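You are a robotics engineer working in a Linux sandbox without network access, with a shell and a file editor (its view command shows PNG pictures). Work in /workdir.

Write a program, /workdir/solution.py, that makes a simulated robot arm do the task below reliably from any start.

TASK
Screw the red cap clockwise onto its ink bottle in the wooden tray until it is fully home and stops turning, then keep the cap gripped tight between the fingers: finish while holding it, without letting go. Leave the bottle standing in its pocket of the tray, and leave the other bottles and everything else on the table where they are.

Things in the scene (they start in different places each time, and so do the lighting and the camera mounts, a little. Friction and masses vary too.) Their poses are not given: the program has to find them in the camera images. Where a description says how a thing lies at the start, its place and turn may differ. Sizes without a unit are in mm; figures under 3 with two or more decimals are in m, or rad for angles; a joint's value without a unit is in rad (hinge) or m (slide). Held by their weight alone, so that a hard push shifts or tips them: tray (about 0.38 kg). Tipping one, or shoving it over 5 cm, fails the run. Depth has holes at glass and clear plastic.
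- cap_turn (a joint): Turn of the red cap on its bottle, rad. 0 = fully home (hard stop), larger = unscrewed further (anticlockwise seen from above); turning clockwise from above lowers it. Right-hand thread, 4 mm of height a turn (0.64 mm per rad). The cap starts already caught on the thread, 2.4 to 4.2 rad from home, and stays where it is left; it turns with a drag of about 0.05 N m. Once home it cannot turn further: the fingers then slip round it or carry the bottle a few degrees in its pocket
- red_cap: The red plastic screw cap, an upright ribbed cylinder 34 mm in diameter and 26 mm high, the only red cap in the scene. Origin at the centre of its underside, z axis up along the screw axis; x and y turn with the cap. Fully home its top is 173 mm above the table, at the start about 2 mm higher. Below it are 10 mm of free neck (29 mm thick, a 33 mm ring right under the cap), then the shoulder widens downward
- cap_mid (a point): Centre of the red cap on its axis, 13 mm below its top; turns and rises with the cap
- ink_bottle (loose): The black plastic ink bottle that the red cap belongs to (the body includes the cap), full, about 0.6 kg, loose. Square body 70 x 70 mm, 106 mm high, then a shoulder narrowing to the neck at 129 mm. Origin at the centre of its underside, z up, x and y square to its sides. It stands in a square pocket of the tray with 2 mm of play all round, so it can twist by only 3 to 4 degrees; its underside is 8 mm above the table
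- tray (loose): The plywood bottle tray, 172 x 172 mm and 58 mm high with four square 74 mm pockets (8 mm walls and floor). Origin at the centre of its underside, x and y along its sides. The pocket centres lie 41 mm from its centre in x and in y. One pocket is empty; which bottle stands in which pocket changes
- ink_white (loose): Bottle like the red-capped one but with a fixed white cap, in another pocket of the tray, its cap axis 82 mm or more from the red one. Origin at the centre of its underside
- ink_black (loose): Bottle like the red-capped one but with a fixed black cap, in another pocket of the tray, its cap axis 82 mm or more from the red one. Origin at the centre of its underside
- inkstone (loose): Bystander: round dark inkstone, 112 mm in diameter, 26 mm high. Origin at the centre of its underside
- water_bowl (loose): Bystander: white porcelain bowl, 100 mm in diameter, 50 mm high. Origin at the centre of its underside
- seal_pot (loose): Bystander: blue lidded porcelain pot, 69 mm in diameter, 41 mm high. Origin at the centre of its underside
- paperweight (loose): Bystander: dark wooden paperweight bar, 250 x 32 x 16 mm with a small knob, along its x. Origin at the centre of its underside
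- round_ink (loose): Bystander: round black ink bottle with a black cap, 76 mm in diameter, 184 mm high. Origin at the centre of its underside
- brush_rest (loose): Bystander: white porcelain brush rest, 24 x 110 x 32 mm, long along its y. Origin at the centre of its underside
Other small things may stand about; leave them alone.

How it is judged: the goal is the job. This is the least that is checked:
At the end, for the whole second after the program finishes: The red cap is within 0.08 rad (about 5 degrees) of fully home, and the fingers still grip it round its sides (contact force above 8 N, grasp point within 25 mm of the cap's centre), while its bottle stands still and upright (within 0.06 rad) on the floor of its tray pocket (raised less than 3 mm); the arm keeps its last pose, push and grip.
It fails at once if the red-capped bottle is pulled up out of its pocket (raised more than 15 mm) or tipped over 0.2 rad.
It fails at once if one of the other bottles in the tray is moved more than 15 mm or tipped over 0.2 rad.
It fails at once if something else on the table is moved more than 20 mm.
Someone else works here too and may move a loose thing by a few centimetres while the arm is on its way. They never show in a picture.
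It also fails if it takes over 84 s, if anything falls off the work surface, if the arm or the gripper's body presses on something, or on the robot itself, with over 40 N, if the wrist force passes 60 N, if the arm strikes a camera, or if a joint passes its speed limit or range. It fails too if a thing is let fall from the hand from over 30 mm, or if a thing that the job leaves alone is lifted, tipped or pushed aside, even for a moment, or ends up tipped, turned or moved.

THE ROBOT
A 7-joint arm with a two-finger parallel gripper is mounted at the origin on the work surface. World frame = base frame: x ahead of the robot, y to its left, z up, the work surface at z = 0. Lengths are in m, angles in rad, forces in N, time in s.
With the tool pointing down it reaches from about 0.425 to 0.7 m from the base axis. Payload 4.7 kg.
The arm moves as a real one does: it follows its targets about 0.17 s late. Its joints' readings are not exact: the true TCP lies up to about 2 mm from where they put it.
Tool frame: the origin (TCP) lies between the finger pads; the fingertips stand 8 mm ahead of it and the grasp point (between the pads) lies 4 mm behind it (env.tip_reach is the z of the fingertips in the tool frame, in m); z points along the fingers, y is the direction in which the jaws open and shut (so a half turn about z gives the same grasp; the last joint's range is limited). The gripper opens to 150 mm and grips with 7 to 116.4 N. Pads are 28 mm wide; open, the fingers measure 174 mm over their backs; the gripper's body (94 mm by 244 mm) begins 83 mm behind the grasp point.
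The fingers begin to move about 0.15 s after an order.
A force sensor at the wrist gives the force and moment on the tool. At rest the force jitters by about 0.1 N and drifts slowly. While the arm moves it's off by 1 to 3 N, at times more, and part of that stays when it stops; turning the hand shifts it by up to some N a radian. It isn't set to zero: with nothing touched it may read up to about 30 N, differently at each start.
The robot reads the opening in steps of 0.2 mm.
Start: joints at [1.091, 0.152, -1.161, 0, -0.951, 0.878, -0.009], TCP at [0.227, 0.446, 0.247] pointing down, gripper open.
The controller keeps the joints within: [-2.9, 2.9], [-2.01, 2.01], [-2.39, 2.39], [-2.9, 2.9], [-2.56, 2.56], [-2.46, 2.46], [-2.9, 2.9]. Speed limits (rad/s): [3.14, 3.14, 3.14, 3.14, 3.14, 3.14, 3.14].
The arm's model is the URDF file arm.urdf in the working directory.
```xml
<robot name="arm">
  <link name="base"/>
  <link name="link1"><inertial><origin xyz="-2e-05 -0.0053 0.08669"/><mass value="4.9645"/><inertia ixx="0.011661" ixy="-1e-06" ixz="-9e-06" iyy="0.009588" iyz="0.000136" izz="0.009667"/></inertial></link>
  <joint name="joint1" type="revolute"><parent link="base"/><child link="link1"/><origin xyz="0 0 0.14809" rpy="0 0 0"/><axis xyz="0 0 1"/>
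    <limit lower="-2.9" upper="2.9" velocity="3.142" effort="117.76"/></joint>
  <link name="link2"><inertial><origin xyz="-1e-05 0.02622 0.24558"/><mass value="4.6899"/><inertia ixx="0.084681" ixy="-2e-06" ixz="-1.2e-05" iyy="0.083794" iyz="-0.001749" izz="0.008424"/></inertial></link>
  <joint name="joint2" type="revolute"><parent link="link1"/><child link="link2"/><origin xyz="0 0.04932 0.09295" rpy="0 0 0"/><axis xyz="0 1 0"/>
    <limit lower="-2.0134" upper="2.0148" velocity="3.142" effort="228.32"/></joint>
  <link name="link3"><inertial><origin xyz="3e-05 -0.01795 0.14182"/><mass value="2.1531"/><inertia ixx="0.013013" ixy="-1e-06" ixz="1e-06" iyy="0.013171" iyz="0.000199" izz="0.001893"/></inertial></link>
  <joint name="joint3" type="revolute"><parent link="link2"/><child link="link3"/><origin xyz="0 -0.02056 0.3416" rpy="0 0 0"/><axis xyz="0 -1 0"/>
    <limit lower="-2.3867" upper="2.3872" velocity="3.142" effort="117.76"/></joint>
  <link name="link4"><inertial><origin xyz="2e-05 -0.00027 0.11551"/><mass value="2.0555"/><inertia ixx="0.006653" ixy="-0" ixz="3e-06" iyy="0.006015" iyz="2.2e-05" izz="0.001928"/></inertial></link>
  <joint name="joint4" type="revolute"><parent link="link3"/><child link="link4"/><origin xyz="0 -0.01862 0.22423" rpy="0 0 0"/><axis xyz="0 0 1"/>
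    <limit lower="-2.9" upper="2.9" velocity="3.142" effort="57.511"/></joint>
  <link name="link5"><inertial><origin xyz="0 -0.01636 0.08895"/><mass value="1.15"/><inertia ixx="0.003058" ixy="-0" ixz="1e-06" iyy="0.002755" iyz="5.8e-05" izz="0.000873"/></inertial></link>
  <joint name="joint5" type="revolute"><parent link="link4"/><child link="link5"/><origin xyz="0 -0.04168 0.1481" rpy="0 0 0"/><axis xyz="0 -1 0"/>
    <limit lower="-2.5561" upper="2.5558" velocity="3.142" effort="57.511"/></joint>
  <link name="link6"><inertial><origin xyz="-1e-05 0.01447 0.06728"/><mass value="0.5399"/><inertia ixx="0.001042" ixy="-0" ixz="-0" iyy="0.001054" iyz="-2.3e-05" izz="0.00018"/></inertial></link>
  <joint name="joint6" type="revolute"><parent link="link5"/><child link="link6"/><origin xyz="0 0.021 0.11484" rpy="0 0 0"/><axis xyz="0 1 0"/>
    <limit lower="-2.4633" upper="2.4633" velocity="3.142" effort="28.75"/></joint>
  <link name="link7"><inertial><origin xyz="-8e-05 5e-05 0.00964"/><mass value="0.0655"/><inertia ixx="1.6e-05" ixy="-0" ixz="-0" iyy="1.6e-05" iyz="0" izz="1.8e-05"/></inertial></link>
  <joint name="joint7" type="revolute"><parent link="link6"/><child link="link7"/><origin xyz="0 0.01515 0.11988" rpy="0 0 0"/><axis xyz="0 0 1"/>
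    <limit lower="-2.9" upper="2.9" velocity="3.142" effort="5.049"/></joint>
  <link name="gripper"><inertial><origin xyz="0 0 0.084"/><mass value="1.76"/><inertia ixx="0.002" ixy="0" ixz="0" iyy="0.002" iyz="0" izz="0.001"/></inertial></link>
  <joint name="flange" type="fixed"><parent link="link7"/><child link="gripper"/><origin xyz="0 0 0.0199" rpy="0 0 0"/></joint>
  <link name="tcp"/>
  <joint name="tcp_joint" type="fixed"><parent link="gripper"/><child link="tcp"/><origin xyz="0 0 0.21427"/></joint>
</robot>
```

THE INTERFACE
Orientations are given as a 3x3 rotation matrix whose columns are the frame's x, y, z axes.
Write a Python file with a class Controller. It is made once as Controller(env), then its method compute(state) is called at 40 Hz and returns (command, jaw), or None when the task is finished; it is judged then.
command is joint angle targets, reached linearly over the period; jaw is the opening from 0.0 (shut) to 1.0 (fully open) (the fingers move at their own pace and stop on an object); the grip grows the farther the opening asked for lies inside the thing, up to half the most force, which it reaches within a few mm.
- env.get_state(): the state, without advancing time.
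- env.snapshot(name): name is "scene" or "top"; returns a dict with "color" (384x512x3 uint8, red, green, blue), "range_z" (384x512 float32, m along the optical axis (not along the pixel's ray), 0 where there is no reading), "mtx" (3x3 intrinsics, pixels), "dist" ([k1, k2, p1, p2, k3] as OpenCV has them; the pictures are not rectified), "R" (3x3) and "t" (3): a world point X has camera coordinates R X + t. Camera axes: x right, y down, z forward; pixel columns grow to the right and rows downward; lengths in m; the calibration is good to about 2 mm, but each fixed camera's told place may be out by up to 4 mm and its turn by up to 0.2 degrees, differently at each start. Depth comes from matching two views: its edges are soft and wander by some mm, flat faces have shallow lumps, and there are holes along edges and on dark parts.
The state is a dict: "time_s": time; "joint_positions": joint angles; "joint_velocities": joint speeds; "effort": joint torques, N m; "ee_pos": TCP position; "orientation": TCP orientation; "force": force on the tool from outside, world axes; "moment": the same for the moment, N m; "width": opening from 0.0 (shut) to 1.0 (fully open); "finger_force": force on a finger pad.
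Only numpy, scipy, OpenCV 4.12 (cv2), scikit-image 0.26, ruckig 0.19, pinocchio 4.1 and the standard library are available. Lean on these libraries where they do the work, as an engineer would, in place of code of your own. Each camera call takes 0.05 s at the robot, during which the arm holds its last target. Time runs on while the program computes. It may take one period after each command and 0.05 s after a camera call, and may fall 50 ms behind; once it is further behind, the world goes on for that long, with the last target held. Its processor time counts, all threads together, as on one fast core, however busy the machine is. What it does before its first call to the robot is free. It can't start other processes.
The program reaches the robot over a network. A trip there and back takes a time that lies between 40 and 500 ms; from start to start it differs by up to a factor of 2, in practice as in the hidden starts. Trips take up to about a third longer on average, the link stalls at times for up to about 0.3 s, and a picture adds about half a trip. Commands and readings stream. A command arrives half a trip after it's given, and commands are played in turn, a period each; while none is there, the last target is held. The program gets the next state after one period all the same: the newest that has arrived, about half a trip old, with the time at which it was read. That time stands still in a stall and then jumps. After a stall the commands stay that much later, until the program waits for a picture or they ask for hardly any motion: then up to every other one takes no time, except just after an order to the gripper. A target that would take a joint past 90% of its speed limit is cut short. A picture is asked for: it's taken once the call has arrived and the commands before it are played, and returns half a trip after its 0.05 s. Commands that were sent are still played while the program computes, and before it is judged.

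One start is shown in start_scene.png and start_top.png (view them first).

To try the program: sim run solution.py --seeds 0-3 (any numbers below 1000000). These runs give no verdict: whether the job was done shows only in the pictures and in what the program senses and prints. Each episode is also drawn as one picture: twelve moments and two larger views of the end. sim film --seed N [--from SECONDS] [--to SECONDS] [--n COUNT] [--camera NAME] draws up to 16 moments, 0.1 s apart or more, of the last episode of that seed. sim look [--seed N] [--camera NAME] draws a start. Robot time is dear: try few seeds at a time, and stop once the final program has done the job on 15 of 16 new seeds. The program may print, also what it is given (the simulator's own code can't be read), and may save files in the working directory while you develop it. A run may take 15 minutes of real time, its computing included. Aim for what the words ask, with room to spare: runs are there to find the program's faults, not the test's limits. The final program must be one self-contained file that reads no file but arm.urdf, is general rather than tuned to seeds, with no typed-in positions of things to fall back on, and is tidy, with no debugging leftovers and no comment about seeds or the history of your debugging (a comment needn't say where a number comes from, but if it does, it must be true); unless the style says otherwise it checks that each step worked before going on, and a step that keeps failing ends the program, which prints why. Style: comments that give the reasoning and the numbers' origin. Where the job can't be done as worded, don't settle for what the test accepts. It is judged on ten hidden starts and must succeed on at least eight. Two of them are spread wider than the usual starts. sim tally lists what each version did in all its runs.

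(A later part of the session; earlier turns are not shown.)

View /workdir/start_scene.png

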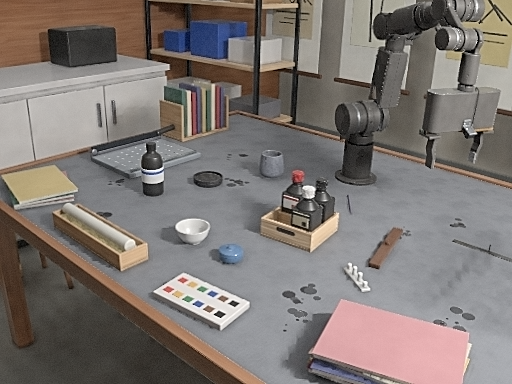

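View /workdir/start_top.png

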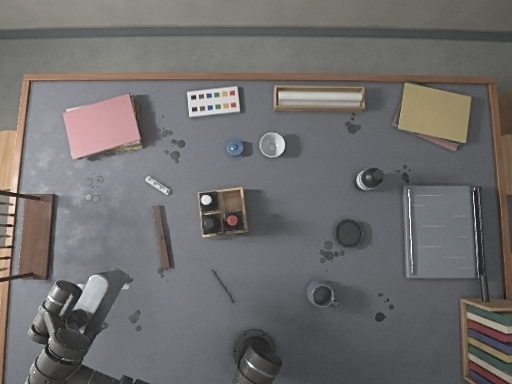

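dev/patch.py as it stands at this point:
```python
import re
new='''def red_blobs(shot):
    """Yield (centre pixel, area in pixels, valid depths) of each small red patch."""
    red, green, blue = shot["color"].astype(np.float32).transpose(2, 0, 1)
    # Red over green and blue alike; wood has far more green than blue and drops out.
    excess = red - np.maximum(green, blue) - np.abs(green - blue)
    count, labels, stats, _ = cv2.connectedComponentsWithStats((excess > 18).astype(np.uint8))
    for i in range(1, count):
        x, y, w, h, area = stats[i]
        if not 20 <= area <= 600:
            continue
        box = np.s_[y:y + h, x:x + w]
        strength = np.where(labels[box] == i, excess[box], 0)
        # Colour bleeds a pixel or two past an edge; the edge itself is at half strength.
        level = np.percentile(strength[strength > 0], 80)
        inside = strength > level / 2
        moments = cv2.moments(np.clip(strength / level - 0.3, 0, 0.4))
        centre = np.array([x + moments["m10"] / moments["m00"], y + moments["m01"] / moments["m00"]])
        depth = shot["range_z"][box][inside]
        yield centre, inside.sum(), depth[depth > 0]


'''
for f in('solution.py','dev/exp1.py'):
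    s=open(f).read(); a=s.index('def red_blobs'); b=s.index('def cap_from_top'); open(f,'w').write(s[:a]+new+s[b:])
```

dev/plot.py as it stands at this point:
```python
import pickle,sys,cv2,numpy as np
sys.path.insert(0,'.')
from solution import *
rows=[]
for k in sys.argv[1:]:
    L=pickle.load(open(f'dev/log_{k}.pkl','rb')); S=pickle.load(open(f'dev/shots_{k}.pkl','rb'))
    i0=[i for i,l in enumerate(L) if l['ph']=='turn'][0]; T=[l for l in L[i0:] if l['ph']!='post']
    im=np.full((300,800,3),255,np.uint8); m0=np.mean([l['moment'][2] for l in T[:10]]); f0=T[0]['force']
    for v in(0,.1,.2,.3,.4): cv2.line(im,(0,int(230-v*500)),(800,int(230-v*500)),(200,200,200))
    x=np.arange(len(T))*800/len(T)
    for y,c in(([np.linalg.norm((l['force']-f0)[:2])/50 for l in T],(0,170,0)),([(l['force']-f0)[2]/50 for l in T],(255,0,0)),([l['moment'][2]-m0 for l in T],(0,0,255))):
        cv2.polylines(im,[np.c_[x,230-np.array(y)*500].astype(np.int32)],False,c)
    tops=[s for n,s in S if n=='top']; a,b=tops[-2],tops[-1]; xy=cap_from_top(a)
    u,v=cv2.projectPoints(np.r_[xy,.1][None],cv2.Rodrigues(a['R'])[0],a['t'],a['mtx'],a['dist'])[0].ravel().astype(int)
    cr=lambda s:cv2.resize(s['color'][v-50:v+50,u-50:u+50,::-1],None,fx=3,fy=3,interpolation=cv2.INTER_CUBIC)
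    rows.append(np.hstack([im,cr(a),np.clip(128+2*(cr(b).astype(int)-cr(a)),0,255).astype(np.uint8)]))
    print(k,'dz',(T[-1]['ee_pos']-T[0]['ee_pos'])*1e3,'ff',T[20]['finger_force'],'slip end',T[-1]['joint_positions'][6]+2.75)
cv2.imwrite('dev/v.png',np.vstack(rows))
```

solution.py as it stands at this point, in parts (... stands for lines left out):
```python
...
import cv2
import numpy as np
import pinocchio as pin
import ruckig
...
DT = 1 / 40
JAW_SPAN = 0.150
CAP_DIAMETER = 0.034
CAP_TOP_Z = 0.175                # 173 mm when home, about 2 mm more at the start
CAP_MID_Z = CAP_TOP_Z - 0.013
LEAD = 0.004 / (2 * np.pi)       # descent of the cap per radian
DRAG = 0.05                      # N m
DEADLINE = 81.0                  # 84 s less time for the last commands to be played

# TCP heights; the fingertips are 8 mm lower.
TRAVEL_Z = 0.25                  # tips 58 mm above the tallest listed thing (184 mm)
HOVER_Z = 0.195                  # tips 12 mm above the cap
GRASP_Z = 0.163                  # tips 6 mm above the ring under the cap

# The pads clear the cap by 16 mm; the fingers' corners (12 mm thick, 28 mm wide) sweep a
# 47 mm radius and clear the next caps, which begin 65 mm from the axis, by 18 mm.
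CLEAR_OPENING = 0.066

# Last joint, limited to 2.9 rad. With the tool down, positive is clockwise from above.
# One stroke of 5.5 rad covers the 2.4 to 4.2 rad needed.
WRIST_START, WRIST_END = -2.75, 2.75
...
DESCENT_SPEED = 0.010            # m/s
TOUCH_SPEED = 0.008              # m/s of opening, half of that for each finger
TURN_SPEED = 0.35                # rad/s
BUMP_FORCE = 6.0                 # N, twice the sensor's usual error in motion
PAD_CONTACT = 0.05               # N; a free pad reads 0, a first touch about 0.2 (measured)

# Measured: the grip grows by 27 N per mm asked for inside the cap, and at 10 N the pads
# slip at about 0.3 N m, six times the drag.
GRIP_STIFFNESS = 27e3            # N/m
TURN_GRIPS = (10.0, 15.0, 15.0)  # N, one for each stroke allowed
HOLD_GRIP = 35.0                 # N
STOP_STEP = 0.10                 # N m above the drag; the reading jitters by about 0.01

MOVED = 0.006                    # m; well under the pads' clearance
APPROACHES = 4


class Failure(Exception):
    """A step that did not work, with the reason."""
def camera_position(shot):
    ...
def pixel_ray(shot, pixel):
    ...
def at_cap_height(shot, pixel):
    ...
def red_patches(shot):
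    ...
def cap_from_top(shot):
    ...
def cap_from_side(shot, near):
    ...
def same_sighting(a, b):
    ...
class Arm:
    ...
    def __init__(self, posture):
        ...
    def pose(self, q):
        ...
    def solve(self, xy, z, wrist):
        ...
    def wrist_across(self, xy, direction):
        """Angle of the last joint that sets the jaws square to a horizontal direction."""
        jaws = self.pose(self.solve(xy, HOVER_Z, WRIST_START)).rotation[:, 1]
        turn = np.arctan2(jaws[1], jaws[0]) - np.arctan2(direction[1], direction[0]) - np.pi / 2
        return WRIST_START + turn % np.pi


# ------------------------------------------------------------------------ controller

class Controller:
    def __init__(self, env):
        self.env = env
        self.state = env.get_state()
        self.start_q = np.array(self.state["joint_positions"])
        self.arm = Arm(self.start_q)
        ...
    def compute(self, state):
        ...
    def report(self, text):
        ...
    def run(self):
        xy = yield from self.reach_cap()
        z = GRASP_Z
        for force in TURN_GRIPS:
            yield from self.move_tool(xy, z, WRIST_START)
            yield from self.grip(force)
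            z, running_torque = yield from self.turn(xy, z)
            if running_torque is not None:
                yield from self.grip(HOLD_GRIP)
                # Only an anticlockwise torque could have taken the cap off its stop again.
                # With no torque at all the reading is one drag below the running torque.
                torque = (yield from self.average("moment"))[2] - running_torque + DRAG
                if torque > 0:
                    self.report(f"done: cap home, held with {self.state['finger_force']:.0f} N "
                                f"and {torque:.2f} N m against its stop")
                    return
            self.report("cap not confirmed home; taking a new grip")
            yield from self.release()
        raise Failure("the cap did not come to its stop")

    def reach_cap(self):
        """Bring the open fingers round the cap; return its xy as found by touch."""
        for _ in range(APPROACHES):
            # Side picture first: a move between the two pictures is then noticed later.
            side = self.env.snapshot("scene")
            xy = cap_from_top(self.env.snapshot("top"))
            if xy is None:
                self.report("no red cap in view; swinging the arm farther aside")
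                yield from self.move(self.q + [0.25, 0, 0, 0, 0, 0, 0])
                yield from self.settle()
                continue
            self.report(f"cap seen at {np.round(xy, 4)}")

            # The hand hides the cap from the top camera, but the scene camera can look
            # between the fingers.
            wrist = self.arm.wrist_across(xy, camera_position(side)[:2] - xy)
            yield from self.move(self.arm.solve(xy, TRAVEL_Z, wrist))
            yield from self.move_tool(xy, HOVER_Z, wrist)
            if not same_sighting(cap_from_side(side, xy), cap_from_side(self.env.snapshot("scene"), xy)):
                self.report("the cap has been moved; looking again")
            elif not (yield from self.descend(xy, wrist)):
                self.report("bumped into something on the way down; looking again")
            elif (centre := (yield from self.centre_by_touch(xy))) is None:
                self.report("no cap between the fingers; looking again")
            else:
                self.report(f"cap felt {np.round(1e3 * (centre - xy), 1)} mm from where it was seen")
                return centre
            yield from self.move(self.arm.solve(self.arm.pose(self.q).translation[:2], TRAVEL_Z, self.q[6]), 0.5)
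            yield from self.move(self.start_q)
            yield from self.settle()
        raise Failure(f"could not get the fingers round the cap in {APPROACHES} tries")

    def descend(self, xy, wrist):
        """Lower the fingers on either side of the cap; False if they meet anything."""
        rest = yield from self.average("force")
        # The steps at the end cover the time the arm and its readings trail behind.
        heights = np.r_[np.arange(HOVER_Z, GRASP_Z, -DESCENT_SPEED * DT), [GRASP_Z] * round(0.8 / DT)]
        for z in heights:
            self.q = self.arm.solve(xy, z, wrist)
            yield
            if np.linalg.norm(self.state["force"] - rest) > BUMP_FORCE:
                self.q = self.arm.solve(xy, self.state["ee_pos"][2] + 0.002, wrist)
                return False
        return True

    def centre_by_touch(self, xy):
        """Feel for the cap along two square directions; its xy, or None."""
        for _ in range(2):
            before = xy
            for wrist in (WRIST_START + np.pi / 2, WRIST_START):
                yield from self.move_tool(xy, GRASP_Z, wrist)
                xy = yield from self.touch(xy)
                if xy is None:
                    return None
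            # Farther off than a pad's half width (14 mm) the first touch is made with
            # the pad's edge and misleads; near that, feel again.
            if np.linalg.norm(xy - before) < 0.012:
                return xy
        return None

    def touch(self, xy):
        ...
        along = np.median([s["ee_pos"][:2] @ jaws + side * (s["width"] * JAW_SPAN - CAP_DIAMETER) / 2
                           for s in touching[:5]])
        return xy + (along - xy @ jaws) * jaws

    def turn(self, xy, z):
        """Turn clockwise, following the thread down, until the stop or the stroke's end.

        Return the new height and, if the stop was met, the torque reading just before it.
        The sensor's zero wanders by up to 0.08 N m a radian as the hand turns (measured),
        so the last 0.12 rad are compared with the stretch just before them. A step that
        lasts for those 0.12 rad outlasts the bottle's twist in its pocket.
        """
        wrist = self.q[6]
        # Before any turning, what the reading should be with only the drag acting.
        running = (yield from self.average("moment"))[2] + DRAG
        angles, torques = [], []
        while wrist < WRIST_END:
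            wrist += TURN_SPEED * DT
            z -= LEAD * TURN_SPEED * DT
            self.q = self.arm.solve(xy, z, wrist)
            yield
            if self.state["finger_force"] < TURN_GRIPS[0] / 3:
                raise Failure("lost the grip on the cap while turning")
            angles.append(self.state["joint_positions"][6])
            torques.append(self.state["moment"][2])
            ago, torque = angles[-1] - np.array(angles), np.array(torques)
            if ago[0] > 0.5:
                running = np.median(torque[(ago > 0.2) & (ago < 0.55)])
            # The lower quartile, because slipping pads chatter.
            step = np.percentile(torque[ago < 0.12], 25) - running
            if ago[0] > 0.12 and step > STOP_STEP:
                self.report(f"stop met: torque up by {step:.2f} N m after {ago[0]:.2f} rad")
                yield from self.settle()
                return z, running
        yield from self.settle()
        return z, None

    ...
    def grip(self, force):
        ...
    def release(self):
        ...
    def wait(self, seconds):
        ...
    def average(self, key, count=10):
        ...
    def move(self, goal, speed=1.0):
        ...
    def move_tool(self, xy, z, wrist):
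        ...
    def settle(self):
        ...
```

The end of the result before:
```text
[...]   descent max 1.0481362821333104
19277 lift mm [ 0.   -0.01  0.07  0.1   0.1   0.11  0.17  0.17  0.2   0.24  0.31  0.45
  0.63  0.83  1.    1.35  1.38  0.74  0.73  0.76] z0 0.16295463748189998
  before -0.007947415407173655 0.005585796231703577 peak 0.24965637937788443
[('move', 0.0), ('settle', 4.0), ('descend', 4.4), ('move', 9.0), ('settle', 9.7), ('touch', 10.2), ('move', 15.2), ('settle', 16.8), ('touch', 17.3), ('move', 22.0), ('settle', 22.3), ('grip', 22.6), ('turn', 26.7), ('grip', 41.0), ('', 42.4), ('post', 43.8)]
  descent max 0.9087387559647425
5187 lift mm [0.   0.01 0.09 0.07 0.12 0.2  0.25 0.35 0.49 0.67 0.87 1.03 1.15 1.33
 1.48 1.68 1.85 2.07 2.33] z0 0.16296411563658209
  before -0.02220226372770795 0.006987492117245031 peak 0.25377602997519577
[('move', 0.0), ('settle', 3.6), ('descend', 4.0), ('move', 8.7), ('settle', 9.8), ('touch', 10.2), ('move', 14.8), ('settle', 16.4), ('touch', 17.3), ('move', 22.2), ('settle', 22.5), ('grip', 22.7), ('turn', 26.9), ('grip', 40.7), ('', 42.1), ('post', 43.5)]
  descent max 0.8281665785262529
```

```bash
cd /workdir; python - <<'E'
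import pickle,numpy as np
np.set_printoptions(precision=1,suppress=True,linewidth=200,formatter={'float':lambda x:'%6.1f'%x})
for k in (5187,19277,28070):
    L=pickle.load(open(f'dev/log_{k}.pkl','rb')); i0=[i for i,l in enumerate(L) if l['ph']=='turn'][0]; T=[l for l in L[i0:] if l['ph']!='post']
    q0=T[0]['q']; print(k,q0)
    for l in T[::30]: print('%5.1f'%l['time_s'],(l['q']-q0)[:6]*1e3,(l['joint_positions']-q0)[:6]*1e3,l['effort'][:6],'%.2f'%(l['ee_pos'][2]*1e3),l['force']-T[0]['force'])
E
```

```text
5187 [   0.2    0.7   -0.7    0.0   -0.7    1.0   -2.8]
 26.9 [   0.0    0.0    0.0    0.0    0.0    0.0] [   0.6    0.1    0.0   -0.7   -0.2   -0.2] [  -2.3  -34.5   35.0   -3.4    5.2    0.4] 162.96 [   0.0    0.0    0.0]
 27.6 [  -0.0   -0.0   -0.3    0.0    0.0   -0.2] [   0.5    0.1   -0.0   -0.7   -0.3   -0.1] [  -3.3  -34.6   34.8   -2.6    5.4    0.4] 162.93 [  -0.5   -0.9   -0.1]
 28.4 [  -0.0   -0.0   -0.7    0.0    0.1   -0.6] [   0.6    0.1   -0.1   -0.7   -0.2   -0.2] [  -3.4  -34.5   34.0   -2.7    5.6    0.2] 162.85 [   0.1   -1.0   -1.3]
 29.1 [  -0.0   -0.0   -1.0    0.0    0.1   -0.9] [   0.6    0.3   -0.2   -0.7   -0.2   -0.3] [  -3.4  -34.7   33.4   -2.8    5.5    0.1] 162.67 [   0.3    0.2   -3.0]
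 29.9 [  -0.0   -0.1   -1.4    0.0    0.1   -1.2] [   0.5    0.4   -0.4   -0.6   -0.3   -0.3] [  -3.3  -34.8   33.0   -2.6    5.7    0.1] 162.55 [   0.4   -0.4   -3.0]
 30.6 [  -0.0   -0.1   -1.8    0.0    0.2   -1.6] [   0.6    0.5   -0.4   -0.7   -0.3   -0.3] [  -3.4  -34.8   32.0   -2.7    5.7   -0.2] 162.46 [  -0.2   -0.2   -4.5]
 31.4 [  -0.0   -0.1   -2.2    0.0    0.2   -1.9] [   0.5    0.5   -0.6   -0.7   -0.3   -0.2] [  -3.5  -34.8   31.5   -2.7    5.7   -0.4] 162.35 [  -1.0   -0.4   -5.5]
 32.1 [  -0.0   -0.1   -2.6    0.0    0.2   -2.3] [   0.5    0.6   -0.6   -0.7   -0.4   -0.2] [  -3.4  -34.9   30.9   -2.8    5.7   -0.5] 162.28 [  -1.2   -0.7   -6.3]
 32.9 [  -0.0   -0.1   -3.0    0.0    0.3   -2.6] [   0.5    0.6   -0.7   -0.7   -0.4   -0.2] [  -3.4  -35.1   30.2   -2.7    5.8   -0.5] 162.25 [  -1.4   -0.3   -5.7]
 33.6 [  -0.0   -0.1   -3.4    0.0    0.3   -2.9] [   0.6    0.6   -0.6   -0.7   -0.4   -0.2] [  -3.4  -34.9   29.6   -2.8    5.7   -0.7] 162.27 [  -1.4    0.1   -5.7]
 34.4 [  -0.0   -0.1   -3.8    0.0    0.4   -3.3] [   1.0    0.5   -0.7   -0.6   -0.2   -1.5] [  -5.0  -38.1   22.6   -2.0    6.1   -1.2] 162.33 [  -1.7   -0.2   -5.6]
 35.1 [  -0.0   -0.1   -4.1    0.0    0.4   -3.6] [   1.1    0.6   -0.7   -0.6    0.2   -1.6] [  -5.4  -38.5   21.2   -2.0    6.3   -1.3] 162.33 [  -1.5    0.4   -5.7]
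 35.9 [  -0.0   -0.2   -4.5    0.0    0.4   -3.9] [   1.0    0.6   -0.7   -0.6    0.2   -2.0] [  -5.3  -38.5   20.5   -1.9    6.2   -1.1] 162.29 [  -1.6   -0.1   -5.9]
 36.6 [  -0.0   -0.2   -4.9    0.0    0.5   -4.3] [   1.0    0.6   -0.7   -0.7    0.2   -2.4] [  -5.3  -38.5   20.0   -1.9    6.2   -1.2] 162.30 [  -1.3    0.6   -5.3]
 37.3 [  -0.0   -0.2   -5.3    0.0    0.5   -4.6] [   0.6    0.6   -0.7   -0.6    0.3   -2.7] [  -4.3  -38.4   19.4   -1.9    6.3   -1.1] 162.31 [  -1.9    0.8   -5.7]
 38.1 [  -0.0   -0.2   -5.7    0.0    0.6   -4.9] [   0.5    0.6   -0.7   -0.6    0.2   -3.0] [  -4.2  -38.6   18.7   -2.0    6.3   -1.1] 162.31 [  -1.4    0.2   -5.6]
 38.9 [  -0.0   -0.2   -6.1    0.0    0.6   -5.3] [   0.5    0.6   -0.7   -0.6    0.3   -2.8] [  -4.0  -38.5   18.0   -2.0    6.4   -1.2] 162.32 [  -1.9    0.7   -6.3]
 39.6 [  -0.0   -0.2   -6.4    0.0    0.6   -5.6] [   0.6    0.5   -0.7   -0.7    0.3   -1.8] [  -4.0  -38.6   17.3   -1.9    6.4   -1.2] 162.38 [   0.0    0.8   -4.5]
 40.4 [  -0.0   -0.2   -6.5    0.0    0.6   -5.7] [   0.6    0.2   -1.1   -0.7    1.1   -0.7] [  -4.5  -39.3   15.9   -1.7    5.6   -1.3] 162.48 [  -0.6    0.3   -1.7]
 41.1 [  -0.0   -0.2   -6.5    0.0    0.6   -5.7] [   0.4   -0.2   -5.0   -0.7    1.4   -3.5] [  -4.2  -41.0   14.4   -0.8    5.1   -1.2] 160.96 [  -0.7    0.1    3.0]
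 41.9 [  -0.0   -0.2   -6.5    0.0    0.6   -5.7] [   0.4   -0.2   -5.0   -0.7    1.4   -3.5] [  -4.2  -40.9   14.5   -0.8    5.0   -1.3] 160.95 [  -0.6    0.1    3.2]
 42.6 [  -0.0   -0.2   -6.5    0.0    0.6   -5.7] [   0.5   -0.2   -5.0   -0.7    1.4   -3.5] [  -4.3  -40.9   14.3   -0.8    5.0   -1.2] 160.97 [  -0.6    0.1    3.2]
 43.4 [  -0.0   -0.2   -6.5    0.0    0.6   -5.7] [   0.4   -0.2   -5.0   -0.7    1.4   -3.4] [  -4.2  -40.9   14.5   -0.8    5.0   -1.2] 160.99 [  -0.6    0.2    3.2]
19277 [  -0.3    0.0   -1.5    0.0   -1.0    0.7   -2.8]
 26.7 [   0.0    0.0    0.0    0.0    0.0    0.0] [   0.1    0.0   -0.1   -0.0   -0.1   -0.2] [  -3.9  -14.9   34.8   -1.0    4.7    1.4] 162.95 [   0.0    0.0    0.0]
 27.5 [  -0.0    0.1   -0.2    0.0    0.0   -0.3] [   0.1    0.1   -0.1   -0.0   -0.0   -0.2] [  -4.1  -14.8   34.8   -1.0    4.6    1.3] 162.91 [   0.2   -0.1   -0.9]
 28.2 [  -0.0    0.1   -0.5    0.0    0.0   -0.6] [   0.0    0.1   -0.3   -0.0   -0.1   -0.2] [  -4.1  -14.5   34.4   -1.0    4.7    1.4] 162.83 [   0.2   -0.7   -2.3]
 29.0 [  -0.0    0.2   -0.8    0.0    0.0   -1.0] [   0.1    0.2   -0.4   -0.1   -0.1   -0.3] [  -4.1  -14.4   33.7   -0.9    4.7    1.1] 162.69 [   0.7   -0.7   -3.7]
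 29.7 [  -0.0    0.3   -1.1    0.0    0.0   -1.4] [   0.0    0.7   -0.4   -0.1   -0.0   -0.3] [  -4.1  -16.0   33.3   -1.0    4.6    1.0] 162.52 [   0.8   -0.4   -2.9]
 30.5 [  -0.0    0.3   -1.4    0.0    0.0   -1.8] [   0.1    0.9   -0.4   -0.1   -0.0   -0.3] [  -4.1  -16.4   32.7   -0.9    4.6    0.9] 162.37 [   1.0   -1.2   -4.1]
 31.2 [  -0.0    0.4   -1.7    0.0    0.0   -2.1] [   0.1    1.1   -0.5   -0.1   -0.0   -0.4] [  -4.1  -16.7   32.3   -0.8    4.7    0.6] 162.26 [   0.6   -0.6   -4.4]
 32.0 [  -0.0    0.5   -2.0    0.0    0.0   -2.5] [   0.1    1.3   -0.7   -0.1   -0.1   -0.3] [  -4.1  -16.8   31.7   -0.9    4.7    0.5] 162.10 [   0.9   -0.8   -4.9]
 32.7 [  -0.0    0.6   -2.3    0.0    0.0   -2.9] [   0.1    1.6   -0.7   -0.0   -0.1   -0.3] [  -4.2  -17.0   31.2   -1.0    4.6    0.4] 161.96 [   1.0   -0.5   -5.6]
 33.5 [  -0.0    0.6   -2.6    0.0    0.0   -3.3] [   0.1    1.7   -0.8   -0.0   -0.2   -0.3] [  -4.1  -17.5   30.7   -0.9    4.7    0.2] 161.83 [   0.3   -0.9   -6.3]
 34.2 [  -0.0    0.7   -2.9    0.0    0.0   -3.6] [   0.1    1.9   -0.9    0.1   -0.2   -0.3] [  -4.0  -17.6   30.2   -0.9    4.6    0.1] 161.73 [   1.2   -0.4   -6.7]
 35.0 [  -0.0    0.8   -3.2    0.0    0.0   -4.0] [   0.4    1.9   -0.9    0.1   -0.2   -0.3] [  -4.2  -17.4   29.8   -0.9    4.6   -0.1] 161.70 [   1.2   -0.3   -6.8]
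 35.7 [  -0.0    0.8   -3.5    0.0    0.0   -4.4] [   0.7    1.9   -0.9    0.1   -0.2   -0.4] [  -4.1  -17.2   29.3   -1.0    4.7   -0.3] 161.72 [   1.4   -0.9   -6.6]
 36.5 [  -0.0    0.9   -3.8    0.0    0.0   -4.7] [   1.0    1.9   -0.8    0.0   -0.1   -0.4] [  -4.0  -16.9   28.7   -0.9    4.6   -0.5] 161.75 [   0.9   -1.0   -6.4]
 37.2 [  -0.0    1.0   -4.1    0.0    0.0   -5.1] [   1.0    1.9   -0.8    0.1   -0.1   -0.5] [  -4.1  -16.7   28.3   -1.0    4.7   -0.6] 161.75 [   1.1    0.0   -7.1]
 38.0 [  -0.0    1.1   -4.4    0.0    0.0   -5.5] [   1.7    1.8   -0.6   -0.1   -0.1   -0.2] [  -4.1  -16.5   27.7   -1.0    4.7   -0.8] 161.94 [   0.3   -0.6   -3.4]
 38.7 [  -0.0    1.1   -4.4    0.0    0.0   -5.5] [   1.9    1.8   -0.6    0.0   -0.3   -1.2] [  -4.2  -20.4   15.6   -0.9    5.0   -1.1] 161.88 [   0.1   -0.6   -4.1]
 39.5 [  -0.0    1.1   -4.4    0.0    0.0   -5.5] [   1.1    1.3   -2.7    0.3    0.3   -2.4] [  -5.8  -22.9   14.3   -0.9    4.9   -1.7] 161.24 [  -0.6    2.2    4.1]
 40.2 [  -0.0    1.1   -4.4    0.0    0.0   -5.5] [   1.1    1.3   -2.7    0.5    0.3   -2.4] [  -5.7  -22.9   14.2   -0.9    4.8   -1.7] 161.23 [  -0.6    2.3    4.1]
 41.0 [  -0.0    1.1   -4.4    0.0    0.0   -5.5] [   1.0    1.3   -2.7    0.4    0.3   -2.4] [  -5.8  -22.9   14.1   -0.9    4.8   -1.6] 161.26 [  -0.5    2.2    4.1]
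 41.7 [  -0.0    1.1   -4.4    0.0    0.0   -5.5] [   1.1    1.3   -2.7    0.4    0.3   -2.4] [  -5.7  -22.9   14.2   -0.9    4.8   -1.7] 161.24 [  -0.5    2.2    4.2]
 42.5 [  -0.0    1.1   -4.4    0.0    0.0   -5.5] [   1.1    1.3   -2.7    0.4    0.3   -2.4] [  -5.7  -22.9   14.1   -0.9    4.8   -1.7] 161.25 [  -0.5    2.3    4.2]
 43.2 [  -0.0    1.1   -4.4    0.0    0.0   -5.5] [   1.1    1.3   -2.7    0.4    0.3   -2.4] [  -5.7  -22.8   14.1   -0.8    4.8   -1.5] 161.25 [  -0.5    2.3    4.2]
28070 [  -0.3    0.2   -1.3    0.0   -0.9    0.7   -2.8]
 27.4 [   0.0    0.0    0.0    0.0    0.0    0.0] [   0.1    0.0    0.0   -0.4   -0.1   -0.1] [  -4.0  -44.4   15.1    1.7    0.6   -1.3] 163.00 [   0.0    0.0    0.0]
 28.1 [  -0.0    0.0   -0.2    0.0    0.1   -0.2] [   0.1    0.0   -0.0   -0.4   -0.1   -0.1] [  -4.0  -44.3   15.2    2.1    0.7   -1.3] 162.96 [   0.1   -0.2   -0.5]
 28.9 [  -0.0    0.1   -0.6    0.0    0.1   -0.5] [   0.1    0.1   -0.2   -0.4   -0.1   -0.2] [  -4.3  -44.3   14.3    2.2    0.9   -1.2] 162.88 [   0.1    0.3   -1.5]
 29.7 [  -0.0    0.1   -0.9    0.0    0.2   -0.8] [   0.1   -0.0   -0.7   -0.4   -0.0   -0.8] [  -4.2  -44.3   15.0    2.3    0.9   -1.4] 162.70 [  -0.1   -0.2    0.2]
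 30.4 [  -0.0    0.2   -1.2    0.0    0.3   -1.1] [   0.1   -0.0   -1.1   -0.4   -0.1   -1.2] [  -4.3  -44.1   15.1    2.3    1.0   -1.2] 162.53 [  -0.1   -0.1    0.1]
 31.1 [  -0.0    0.2   -1.6    0.0    0.4   -1.4] [  -0.1    0.0   -1.3   -0.1   -0.1   -1.5] [  -4.3  -43.3   15.2    2.1    1.4   -1.1] 162.40 [  -0.1   -1.2   -0.2]
 31.9 [  -0.0    0.3   -1.9    0.0    0.5   -1.7] [  -0.6    0.1   -1.7    0.4   -0.1   -1.8] [  -4.2  -42.9   15.2    1.9    1.6   -1.2] 162.20 [   0.1   -0.4   -0.5]
 32.7 [  -0.0    0.3   -2.2    0.0    0.6   -2.0] [  -0.6    0.0   -2.0    0.4   -0.1   -2.1] [  -4.1  -42.6   15.2    2.1    1.7   -1.1] 162.05 [   0.4   -1.1   -0.6]
 33.4 [  -0.0    0.4   -2.6    0.0    0.6   -2.3] [  -0.5    0.0   -2.4    0.4   -0.0   -2.5] [  -4.1  -42.6   15.3    1.9    1.9   -1.5] 161.92 [   0.1   -0.6   -0.9]
 34.2 [  -0.0    0.4   -2.9    0.0    0.7   -2.6] [  -0.5   -0.0   -2.8    0.4   -0.1   -3.0] [  -4.1  -42.5   15.4    1.8    1.9   -1.2] 161.74 [  -0.2   -0.4   -0.3]
 34.9 [  -0.0    0.5   -3.2    0.0    0.8   -2.9] [  -0.5    0.0   -3.1    0.5   -0.1   -3.4] [  -4.1  -42.3   15.4    2.0    2.0   -1.1] 161.58 [  -0.6   -0.6   -0.7]
 35.6 [  -0.0    0.5   -3.6    0.0    0.9   -3.2] [  -0.5    0.0   -3.4    0.5   -0.1   -3.8] [  -4.2  -42.3   15.3    1.8    1.9   -1.1] 161.43 [  -0.1    0.1   -0.7]
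 36.4 [  -0.0    0.6   -3.9    0.0    1.0   -3.5] [  -0.5    0.1   -3.8    0.5   -0.1   -4.3] [  -4.0  -42.1   15.4    1.8    2.1   -1.0] 161.25 [  -0.4   -0.5   -1.5]
 37.2 [  -0.0    0.6   -4.2    0.0    1.1   -3.8] [  -0.5    0.1   -4.2    0.5   -0.1   -4.8] [  -4.1  -41.9   15.4    1.8    2.2   -1.0] 161.07 [   0.3   -0.3   -1.4]
 37.9 [  -0.0    0.6   -4.6    0.0    1.2   -4.1] [  -0.5    0.1   -4.6    0.5   -0.1   -5.3] [  -4.1  -41.7   15.5    1.8    2.3   -1.1] 160.90 [  -0.6    0.1   -0.5]
 38.7 [  -0.0    0.7   -4.9    0.0    1.2   -4.4] [  -0.4    0.1   -4.9    0.5   -0.1   -5.8] [  -4.1  -41.5   15.6    2.0    2.3   -1.2] 160.76 [  -0.5    0.5   -1.5]
 39.4 [  -0.0    0.7   -5.1    0.0    1.3   -4.5] [  -0.6   -0.0   -5.0    0.4   -0.1   -6.0] [  -4.1  -41.4   15.0    1.9    2.3   -1.1] 160.78 [  -0.8   -0.7   -0.3]
 40.1 [  -0.0    0.7   -5.1    0.0    1.3   -4.5] [  -0.1   -0.0   -5.0    0.4   -0.1   -5.7] [  -3.7  -36.6   14.5    1.2    4.6   -0.3] 160.77 [  -1.0   -0.5   -0.4]
 40.9 [  -0.0    0.7   -5.1    0.0    1.3   -4.5] [  -0.2    0.1   -5.1    0.4    1.2   -4.3] [  -2.9  -29.9   14.1    0.5    4.9    0.3] 160.78 [  -1.1   -0.6   -1.5]
 41.7 [  -0.0    0.7   -5.1    0.0    1.3   -4.5] [  -0.2    0.1   -5.1    0.3    1.3   -4.3] [  -1.9  -23.6   14.2   -0.5    4.8    0.3] 160.78 [  -1.1   -0.6   -1.5]
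 42.4 [  -0.0    0.7   -5.1    0.0    1.3   -4.5] [  -0.2    0.1   -5.1    0.3    1.3   -4.3] [  -1.8  -22.8   14.2   -0.5    5.0    0.3] 160.76 [  -1.1   -0.6   -1.6]
```

```bash
cd /workdir; cat > dev/patch.py <<'E'
s=open('solution.py').read()
def rep(a,b):
    global s
    assert s.count(a)==1,a
    s=s.replace(a,b)
rep('''GRASP_Z = 0.163                  # tips 6 mm above the ring under the cap
''','''GRASP_Z = 0.162                  # tips 5 mm above the ring under the cap
# Friction holds the elbow for about 2 mm of TCP travel when it reverses (measured). If
# that happened during the turn, the hand would lag behind the thread and lift the bottle,
# so the last move before gripping is always downward, by twice that much.
RUN_IN = 0.004
TOUCH_Z = GRASP_Z + RUN_IN
''')
rep('''            yield from self.move_tool(xy, z, WRIST_START)
''','''            yield from self.move_tool(xy, z + RUN_IN, WRIST_START)
            yield from self.move_tool(xy, z, WRIST_START)
''')
rep("np.arange(HOVER_Z, GRASP_Z, -DESCENT_SPEED * DT), [GRASP_Z]","np.arange(HOVER_Z, TOUCH_Z, -DESCENT_SPEED * DT), [TOUCH_Z]")
rep("self.move_tool(xy, GRASP_Z, wrist)","self.move_tool(xy, TOUCH_Z, wrist)")
a=s.index("        Return the new height and, if"); b=s.index("        yield from self.settle()\n        return z, None")
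s=s[:a]+'''        Return the new height and, if the stop was met, the torque reading just before it.
        """
        wrist = self.q[6]
        at_rest = (yield from self.average("moment"))[2]
        angles, torques = [], []
        while wrist < WRIST_END:
            wrist += TURN_SPEED * DT
            z -= LEAD * TURN_SPEED * DT
            self.q = self.arm.solve(xy, z, wrist)
            yield
            if self.state["finger_force"] < TURN_GRIPS[0] / 3:
                raise Failure("lost the grip on the cap while turning")
            turned = self.state["joint_positions"][6] - WRIST_START
            if turned < 0.03:            # the readings do not show the motion yet
                continue
            angles.append(turned)
            torques.append(self.state["moment"][2])
            running = torque_before_stop(np.array(angles), np.array(torques), at_rest)
            if running is not None:
                self.report(f"stop met after about {turned - STOP_WINDOW / 2:.2f} rad")
                yield from self.settle()
                return z, running
'''+s[b:]
rep('''# ------------------------------------------------------------------------ controller
''','''# -------------------------------------------------------------------- stop detection

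def torque_before_stop(angles, torques, at_rest):
    """If the last STOP_WINDOW of a turn shows the stop, the reading without it; else None.

    The sensor's zero wanders by up to about 0.12 N m a radian as the hand turns
    (measured), so the reading to expect is extrapolated from the stretch just before.
    """
    ago = angles[-1] - angles
    if ago[0] < STOP_WINDOW:
        return None
    if ago[0] < 0.55:
        # Too short a stretch to fit: allow for the worst drift instead.
        expected = at_rest + DRAG + 0.12 * angles[-1]
    else:
        earlier = (ago > STOP_WINDOW + 0.05) & (ago < 0.85)
        expected = np.polyval(np.polyfit(ago[earlier], torques[earlier], 1), STOP_WINDOW / 2)
    # The median, because slipping pads chatter.
    return expected if np.median(torques[ago < STOP_WINDOW]) - expected > STOP_STEP else None


# ------------------------------------------------------------------------ controller
''')
rep('''STOP_STEP = 0.10                 # N m above the drag; the reading jitters by about 0.01
''','''
# Measured: the torque keeps within 0.03 N m of its trend while the cap runs, and rises
# about 0.25 N m above it at the stop.
STOP_STEP = 0.10                 # N m
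STOP_WINDOW = 0.2                # rad; over half of it must be high, so a jolt is no stop
''')
open('solution.py','w').write(s)
E
python dev/patch.py; cat solution.py dev/wrap.py > dev/w.py; sim run dev/w.py --seeds 4-9 | tee dev/out; python dev/plot.py $(awk '$1=="log"{print $2}' dev/out)
```

View /workdir/dev/v.png

```text
seed 4: ran (52.88 s, 0.17 s of it while the program computed)
  peaks (forces smoothed over 0.04 s; joint_speed as a share of its limit): {'wrist_N': 7.39, 'joint_speed': 0.61}
  printed:
      0.0 s  cap seen at [0.6533 0.1482]
       side [0.64902724 0.14580893]
       side [0.64880368 0.14584034]
     21.8 s  cap felt [2.5 0.7] mm from where it was seen
     40.6 s  stop met after about 4.13 rad
     45.3 s  done: cap home, held with 31 N and 0.26 N m against its stop
    after [0.65327098 0.14839   ]
    log 5187
seed 5: ran (51.46 s)
  peaks (forces smoothed over 0.04 s; joint_speed as a share of its limit): {'wrist_N': 6.81, 'joint_speed': 0.57}
  printed:
      0.0 s  cap seen at [0.4931 0.2316]
       side [0.48994568 0.22572411]
       side [0.49023119 0.22591762]
     23.1 s  cap felt [ 0.8 -1.1] mm from where it was seen
     39.7 s  stop met after about 3.35 rad
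     44.3 s  done: cap home, held with 31 N and 0.39 N m against its stop
    after [0.49256855 0.23099987]
    log 15522
seed 6: ran (48.35 s)
  peaks (forces smoothed over 0.04 s; joint_speed as a share of its limit): {'wrist_N': 8.16, 'joint_speed': 0.57}
  printed:
      0.0 s  cap seen at [0.5214 0.0542]
       side [0.52475525 0.05203932]
       side [0.52763455 0.05519266]
     22.8 s  cap felt [2.4 0.5] mm from where it was seen
     37.9 s  stop met after about 2.84 rad
     40.2 s  done: cap home, held with 31 N and 0.43 N m against its stop
    after [0.52119869 0.05426483]
    log 17111
seed 7: ran (48.88 s, 0.06 s of it while the program computed)
  peaks (forces smoothed over 0.04 s; joint_speed as a share of its limit): {'wrist_N': 6.23, 'joint_speed': 0.57}
  printed:
      0.0 s  cap seen at [0.4987 0.1859]
       side [0.49171707 0.18610956]
       side [0.49306484 0.18705247]
     22.0 s  cap felt [2.2 0.4] mm from where it was seen
     38.9 s  stop met after about 3.59 rad
     41.1 s  done: cap home, held with 31 N and 0.35 N m against its stop
    after [0.4985238  0.18556584]
    log 44456
seed 8: ran (48.28 s, 0.26 s of it while the program computed)
  peaks (forces smoothed over 0.04 s; joint_speed as a share of its limit): {'wrist_N': 6.8, 'joint_speed': 0.57}
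  printed:
      0.0 s  cap seen at [0.5534 0.1488]
       side [0.55285693 0.15124963]
       side [0.55519624 0.15257501]
     22.3 s  cap felt [-0.5  0.3] mm from where it was seen
     38.8 s  stop met after about 3.54 rad
     41.0 s  done: cap home, held with 31 N and 0.34 N m against its stop
    after [0.55310448 0.1483934 ]
    log 49305
seed 9: ran (48.64 s)
  peaks (forces smoothed over 0.04 s; joint_speed as a share of its limit): {'wrist_N': 6.48, 'joint_speed': 0.57}
  printed:
      0.0 s  cap seen at [ 0.5529 -0.0785]
       side [ 0.55285549 -0.06959389]
       side [ 0.55319067 -0.06944313]
     20.5 s  cap felt [-4.6 -1.9] mm from where it was seen
     38.4 s  stop met after about 3.74 rad
     40.8 s  done: cap home, held with 31 N and 0.31 N m against its stop
    after [ 0.55302071 -0.07843719]
    log 99777
seed 4 drawn, picture: /workdir/pics/film_16_4.png
seed 5 drawn, picture: /workdir/pics/film_16_5.png
seed 6 drawn, picture: /workdir/pics/film_16_6.png
seed 7 drawn, picture: /workdir/pics/film_16_7.png
seed 8 drawn, picture: /workdir/pics/film_16_8.png
seed 9 drawn, picture: /workdir/pics/film_16_9.png
6 run
5187 dz [-0.532406    1.91876375 -2.83931019] ff 9.618411809206009 slip end 4.427354148629201
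15522 dz [ 0.38107632 -0.26307192 -2.0051151 ] ff 9.584689736366272 slip end 3.6496089244643217
17111 dz [-0.02839447  0.10171428 -1.73248756] ff 9.582047760486603 slip end 3.10542044219577
44456 dz [ 0.06505939 -0.00275846 -2.15463417] ff 9.619230329990387 slip end 3.8053939759079274
49305 dz [ 0.61271932 -0.46688833 -2.39467747] ff 9.60009902715683 slip end 3.7532379203835533
99777 dz [-0.07980412 -0.24491166 -2.74618557] ff 9.587091207504272 slip end 4.006998832602724
```

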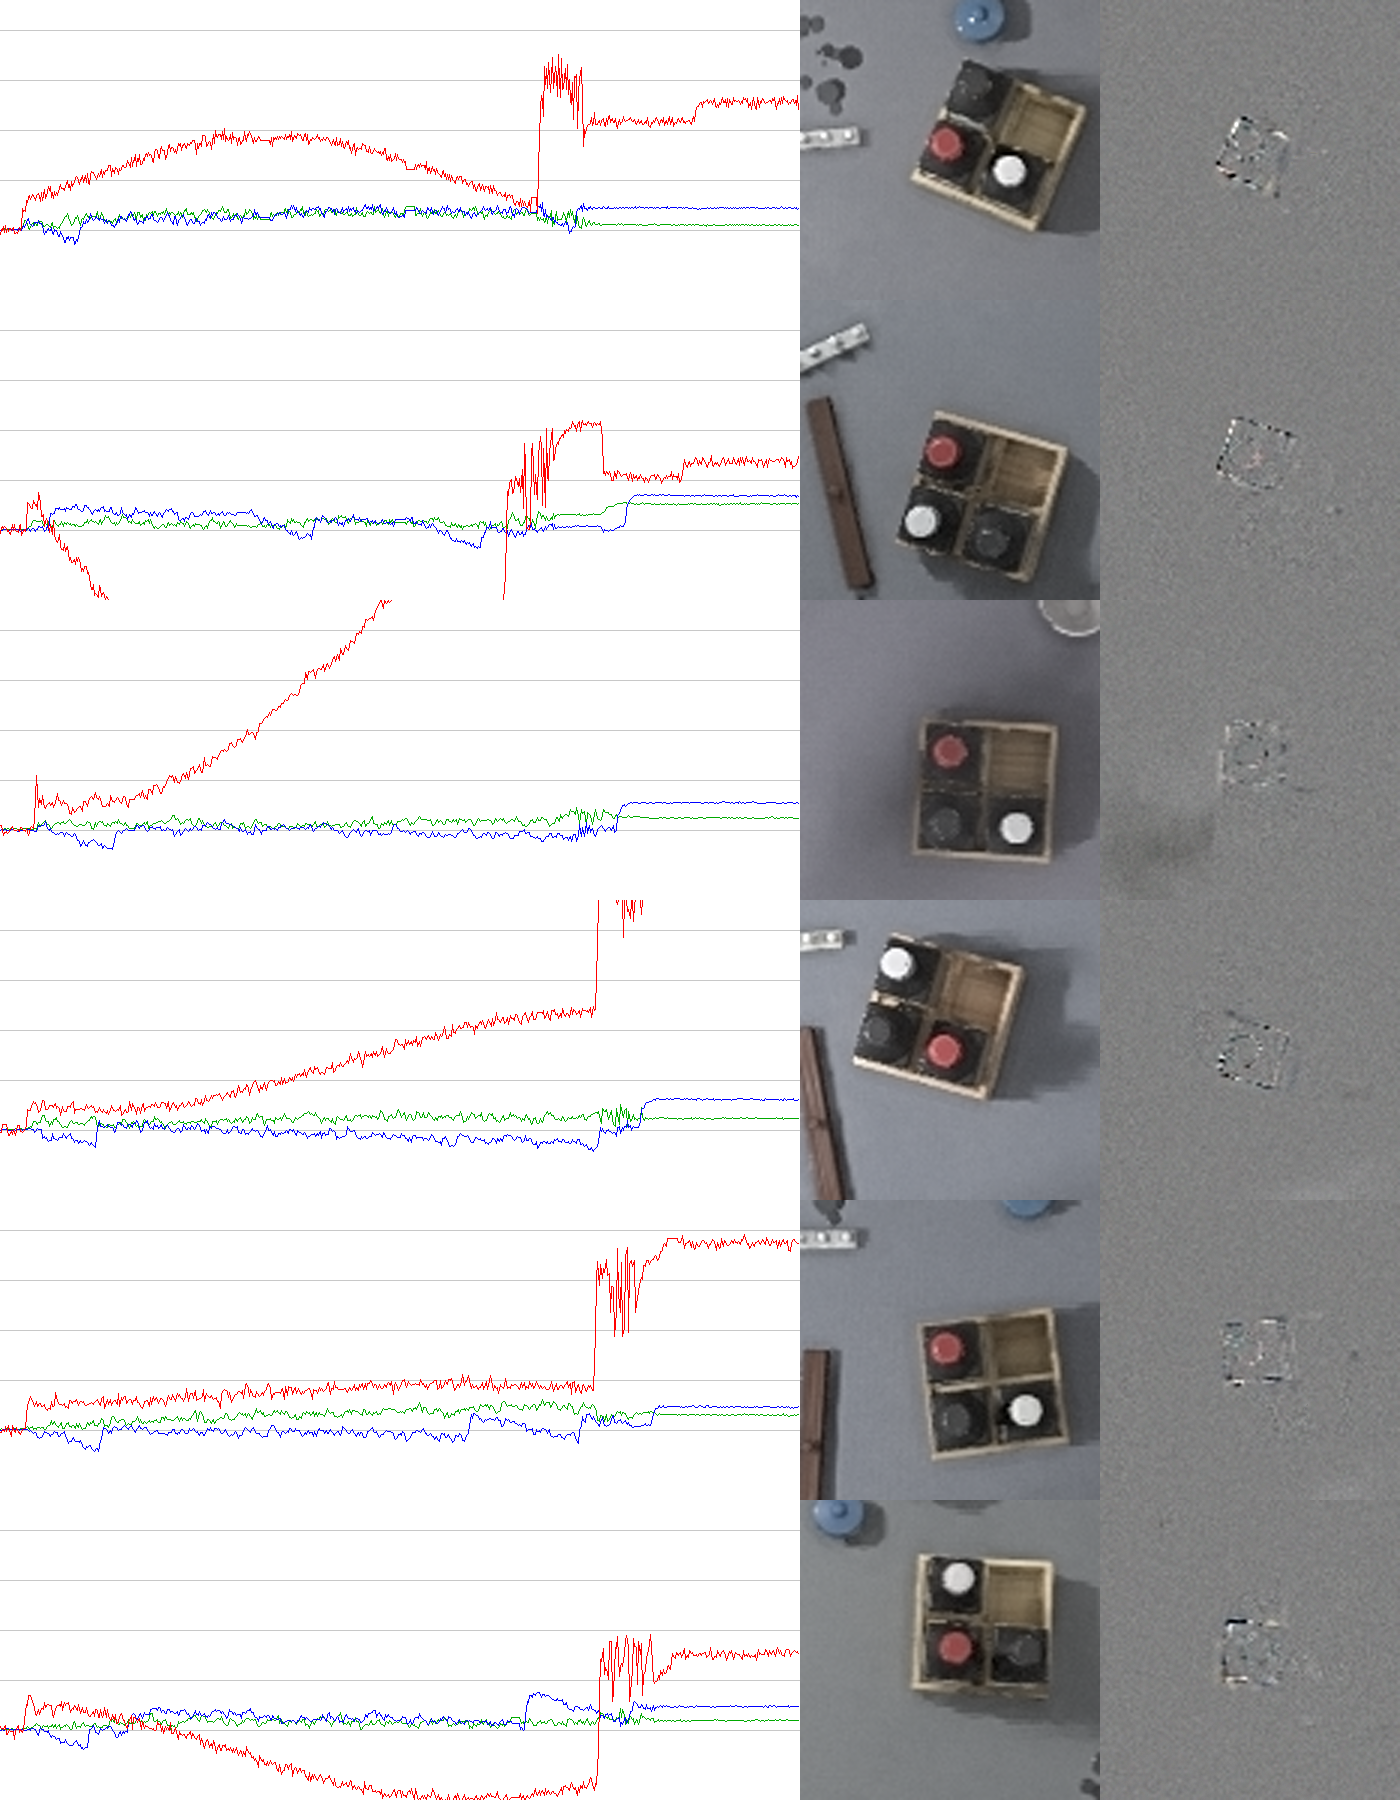

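```bash
cd /workdir; cat > dev/marg.py <<'E'
import pickle,numpy as np,glob,cv2,sys
sys.path.insert(0,'.')
from solution import *
for f in sorted(glob.glob('dev/log_[0-9]*.pkl')):
    L=pickle.load(open(f,'rb')); T=[l for l in L if l['ph']=='turn']
    a=np.array([l['joint_positions'][6] for l in T])+2.75; m=np.array([l['moment'][2] for l in T]); z=np.array([l['ee_pos'][2] for l in T])
    lift=(1e3*(z-z[0]+LEAD*a)); ok=a>.03; a=a[ok]; m=m[ok]; S=[];sl=[]
    for i in range(len(a)):
        ago=a[i]-a[:i+1]; t=m[:i+1]
        if ago[0]>.45:
            b=(ago>.25)&(ago<.85); p=np.polyfit(ago[b],t[b],1); sl.append(p[0]); S.append(np.median(t[ago<.2])-np.polyval(p,.1))
    S=np.array(S); j=np.argmax(S>.1)
    sh=[s for n,s in pickle.load(open(f.replace('log_','shots_'),'rb')) if n=='top']
    d=cv2.blur(np.abs(sh[0]['color'].astype(np.float32)-sh[-1]['color']).max(2),(5,5))[:260]
    print(f,'before %.3f %.3f peak %.2f slope %.2f lift %.2f'%(S[:j-15].min(),S[:j-15].max(),S.max(),np.abs(sl[:j]).max(),lift[:j].max()),'changed px',(d>25).sum())
E
python dev/marg.py
```

```text
dev/log_15522.pkl before -0.012 0.042 peak 0.27 slope 0.46 lift 0.10 changed px 0
dev/log_17111.pkl before -0.020 0.035 peak 0.28 slope 0.37 lift 0.07 changed px 0
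dev/log_19277.pkl before -0.008 0.006 peak 0.25 slope 0.04 lift 0.71 changed px 0
dev/log_24482.pkl before -0.011 0.014 peak 0.28 slope 0.12 lift 0.13 changed px 0
dev/log_28070.pkl before -0.014 0.008 peak 0.28 slope 0.05 lift 0.09 changed px 0
dev/log_44456.pkl before -0.010 0.013 peak 0.26 slope 0.10 lift 0.10 changed px 0
dev/log_49305.pkl before -0.012 0.007 peak 0.23 slope 0.03 lift 0.10 changed px 0
dev/log_5187.pkl before -0.019 0.016 peak 0.27 slope 0.10 lift 0.11 changed px 0
dev/log_99777.pkl before -0.027 0.013 peak 0.24 slope 0.10 lift 0.09 changed px 2
```

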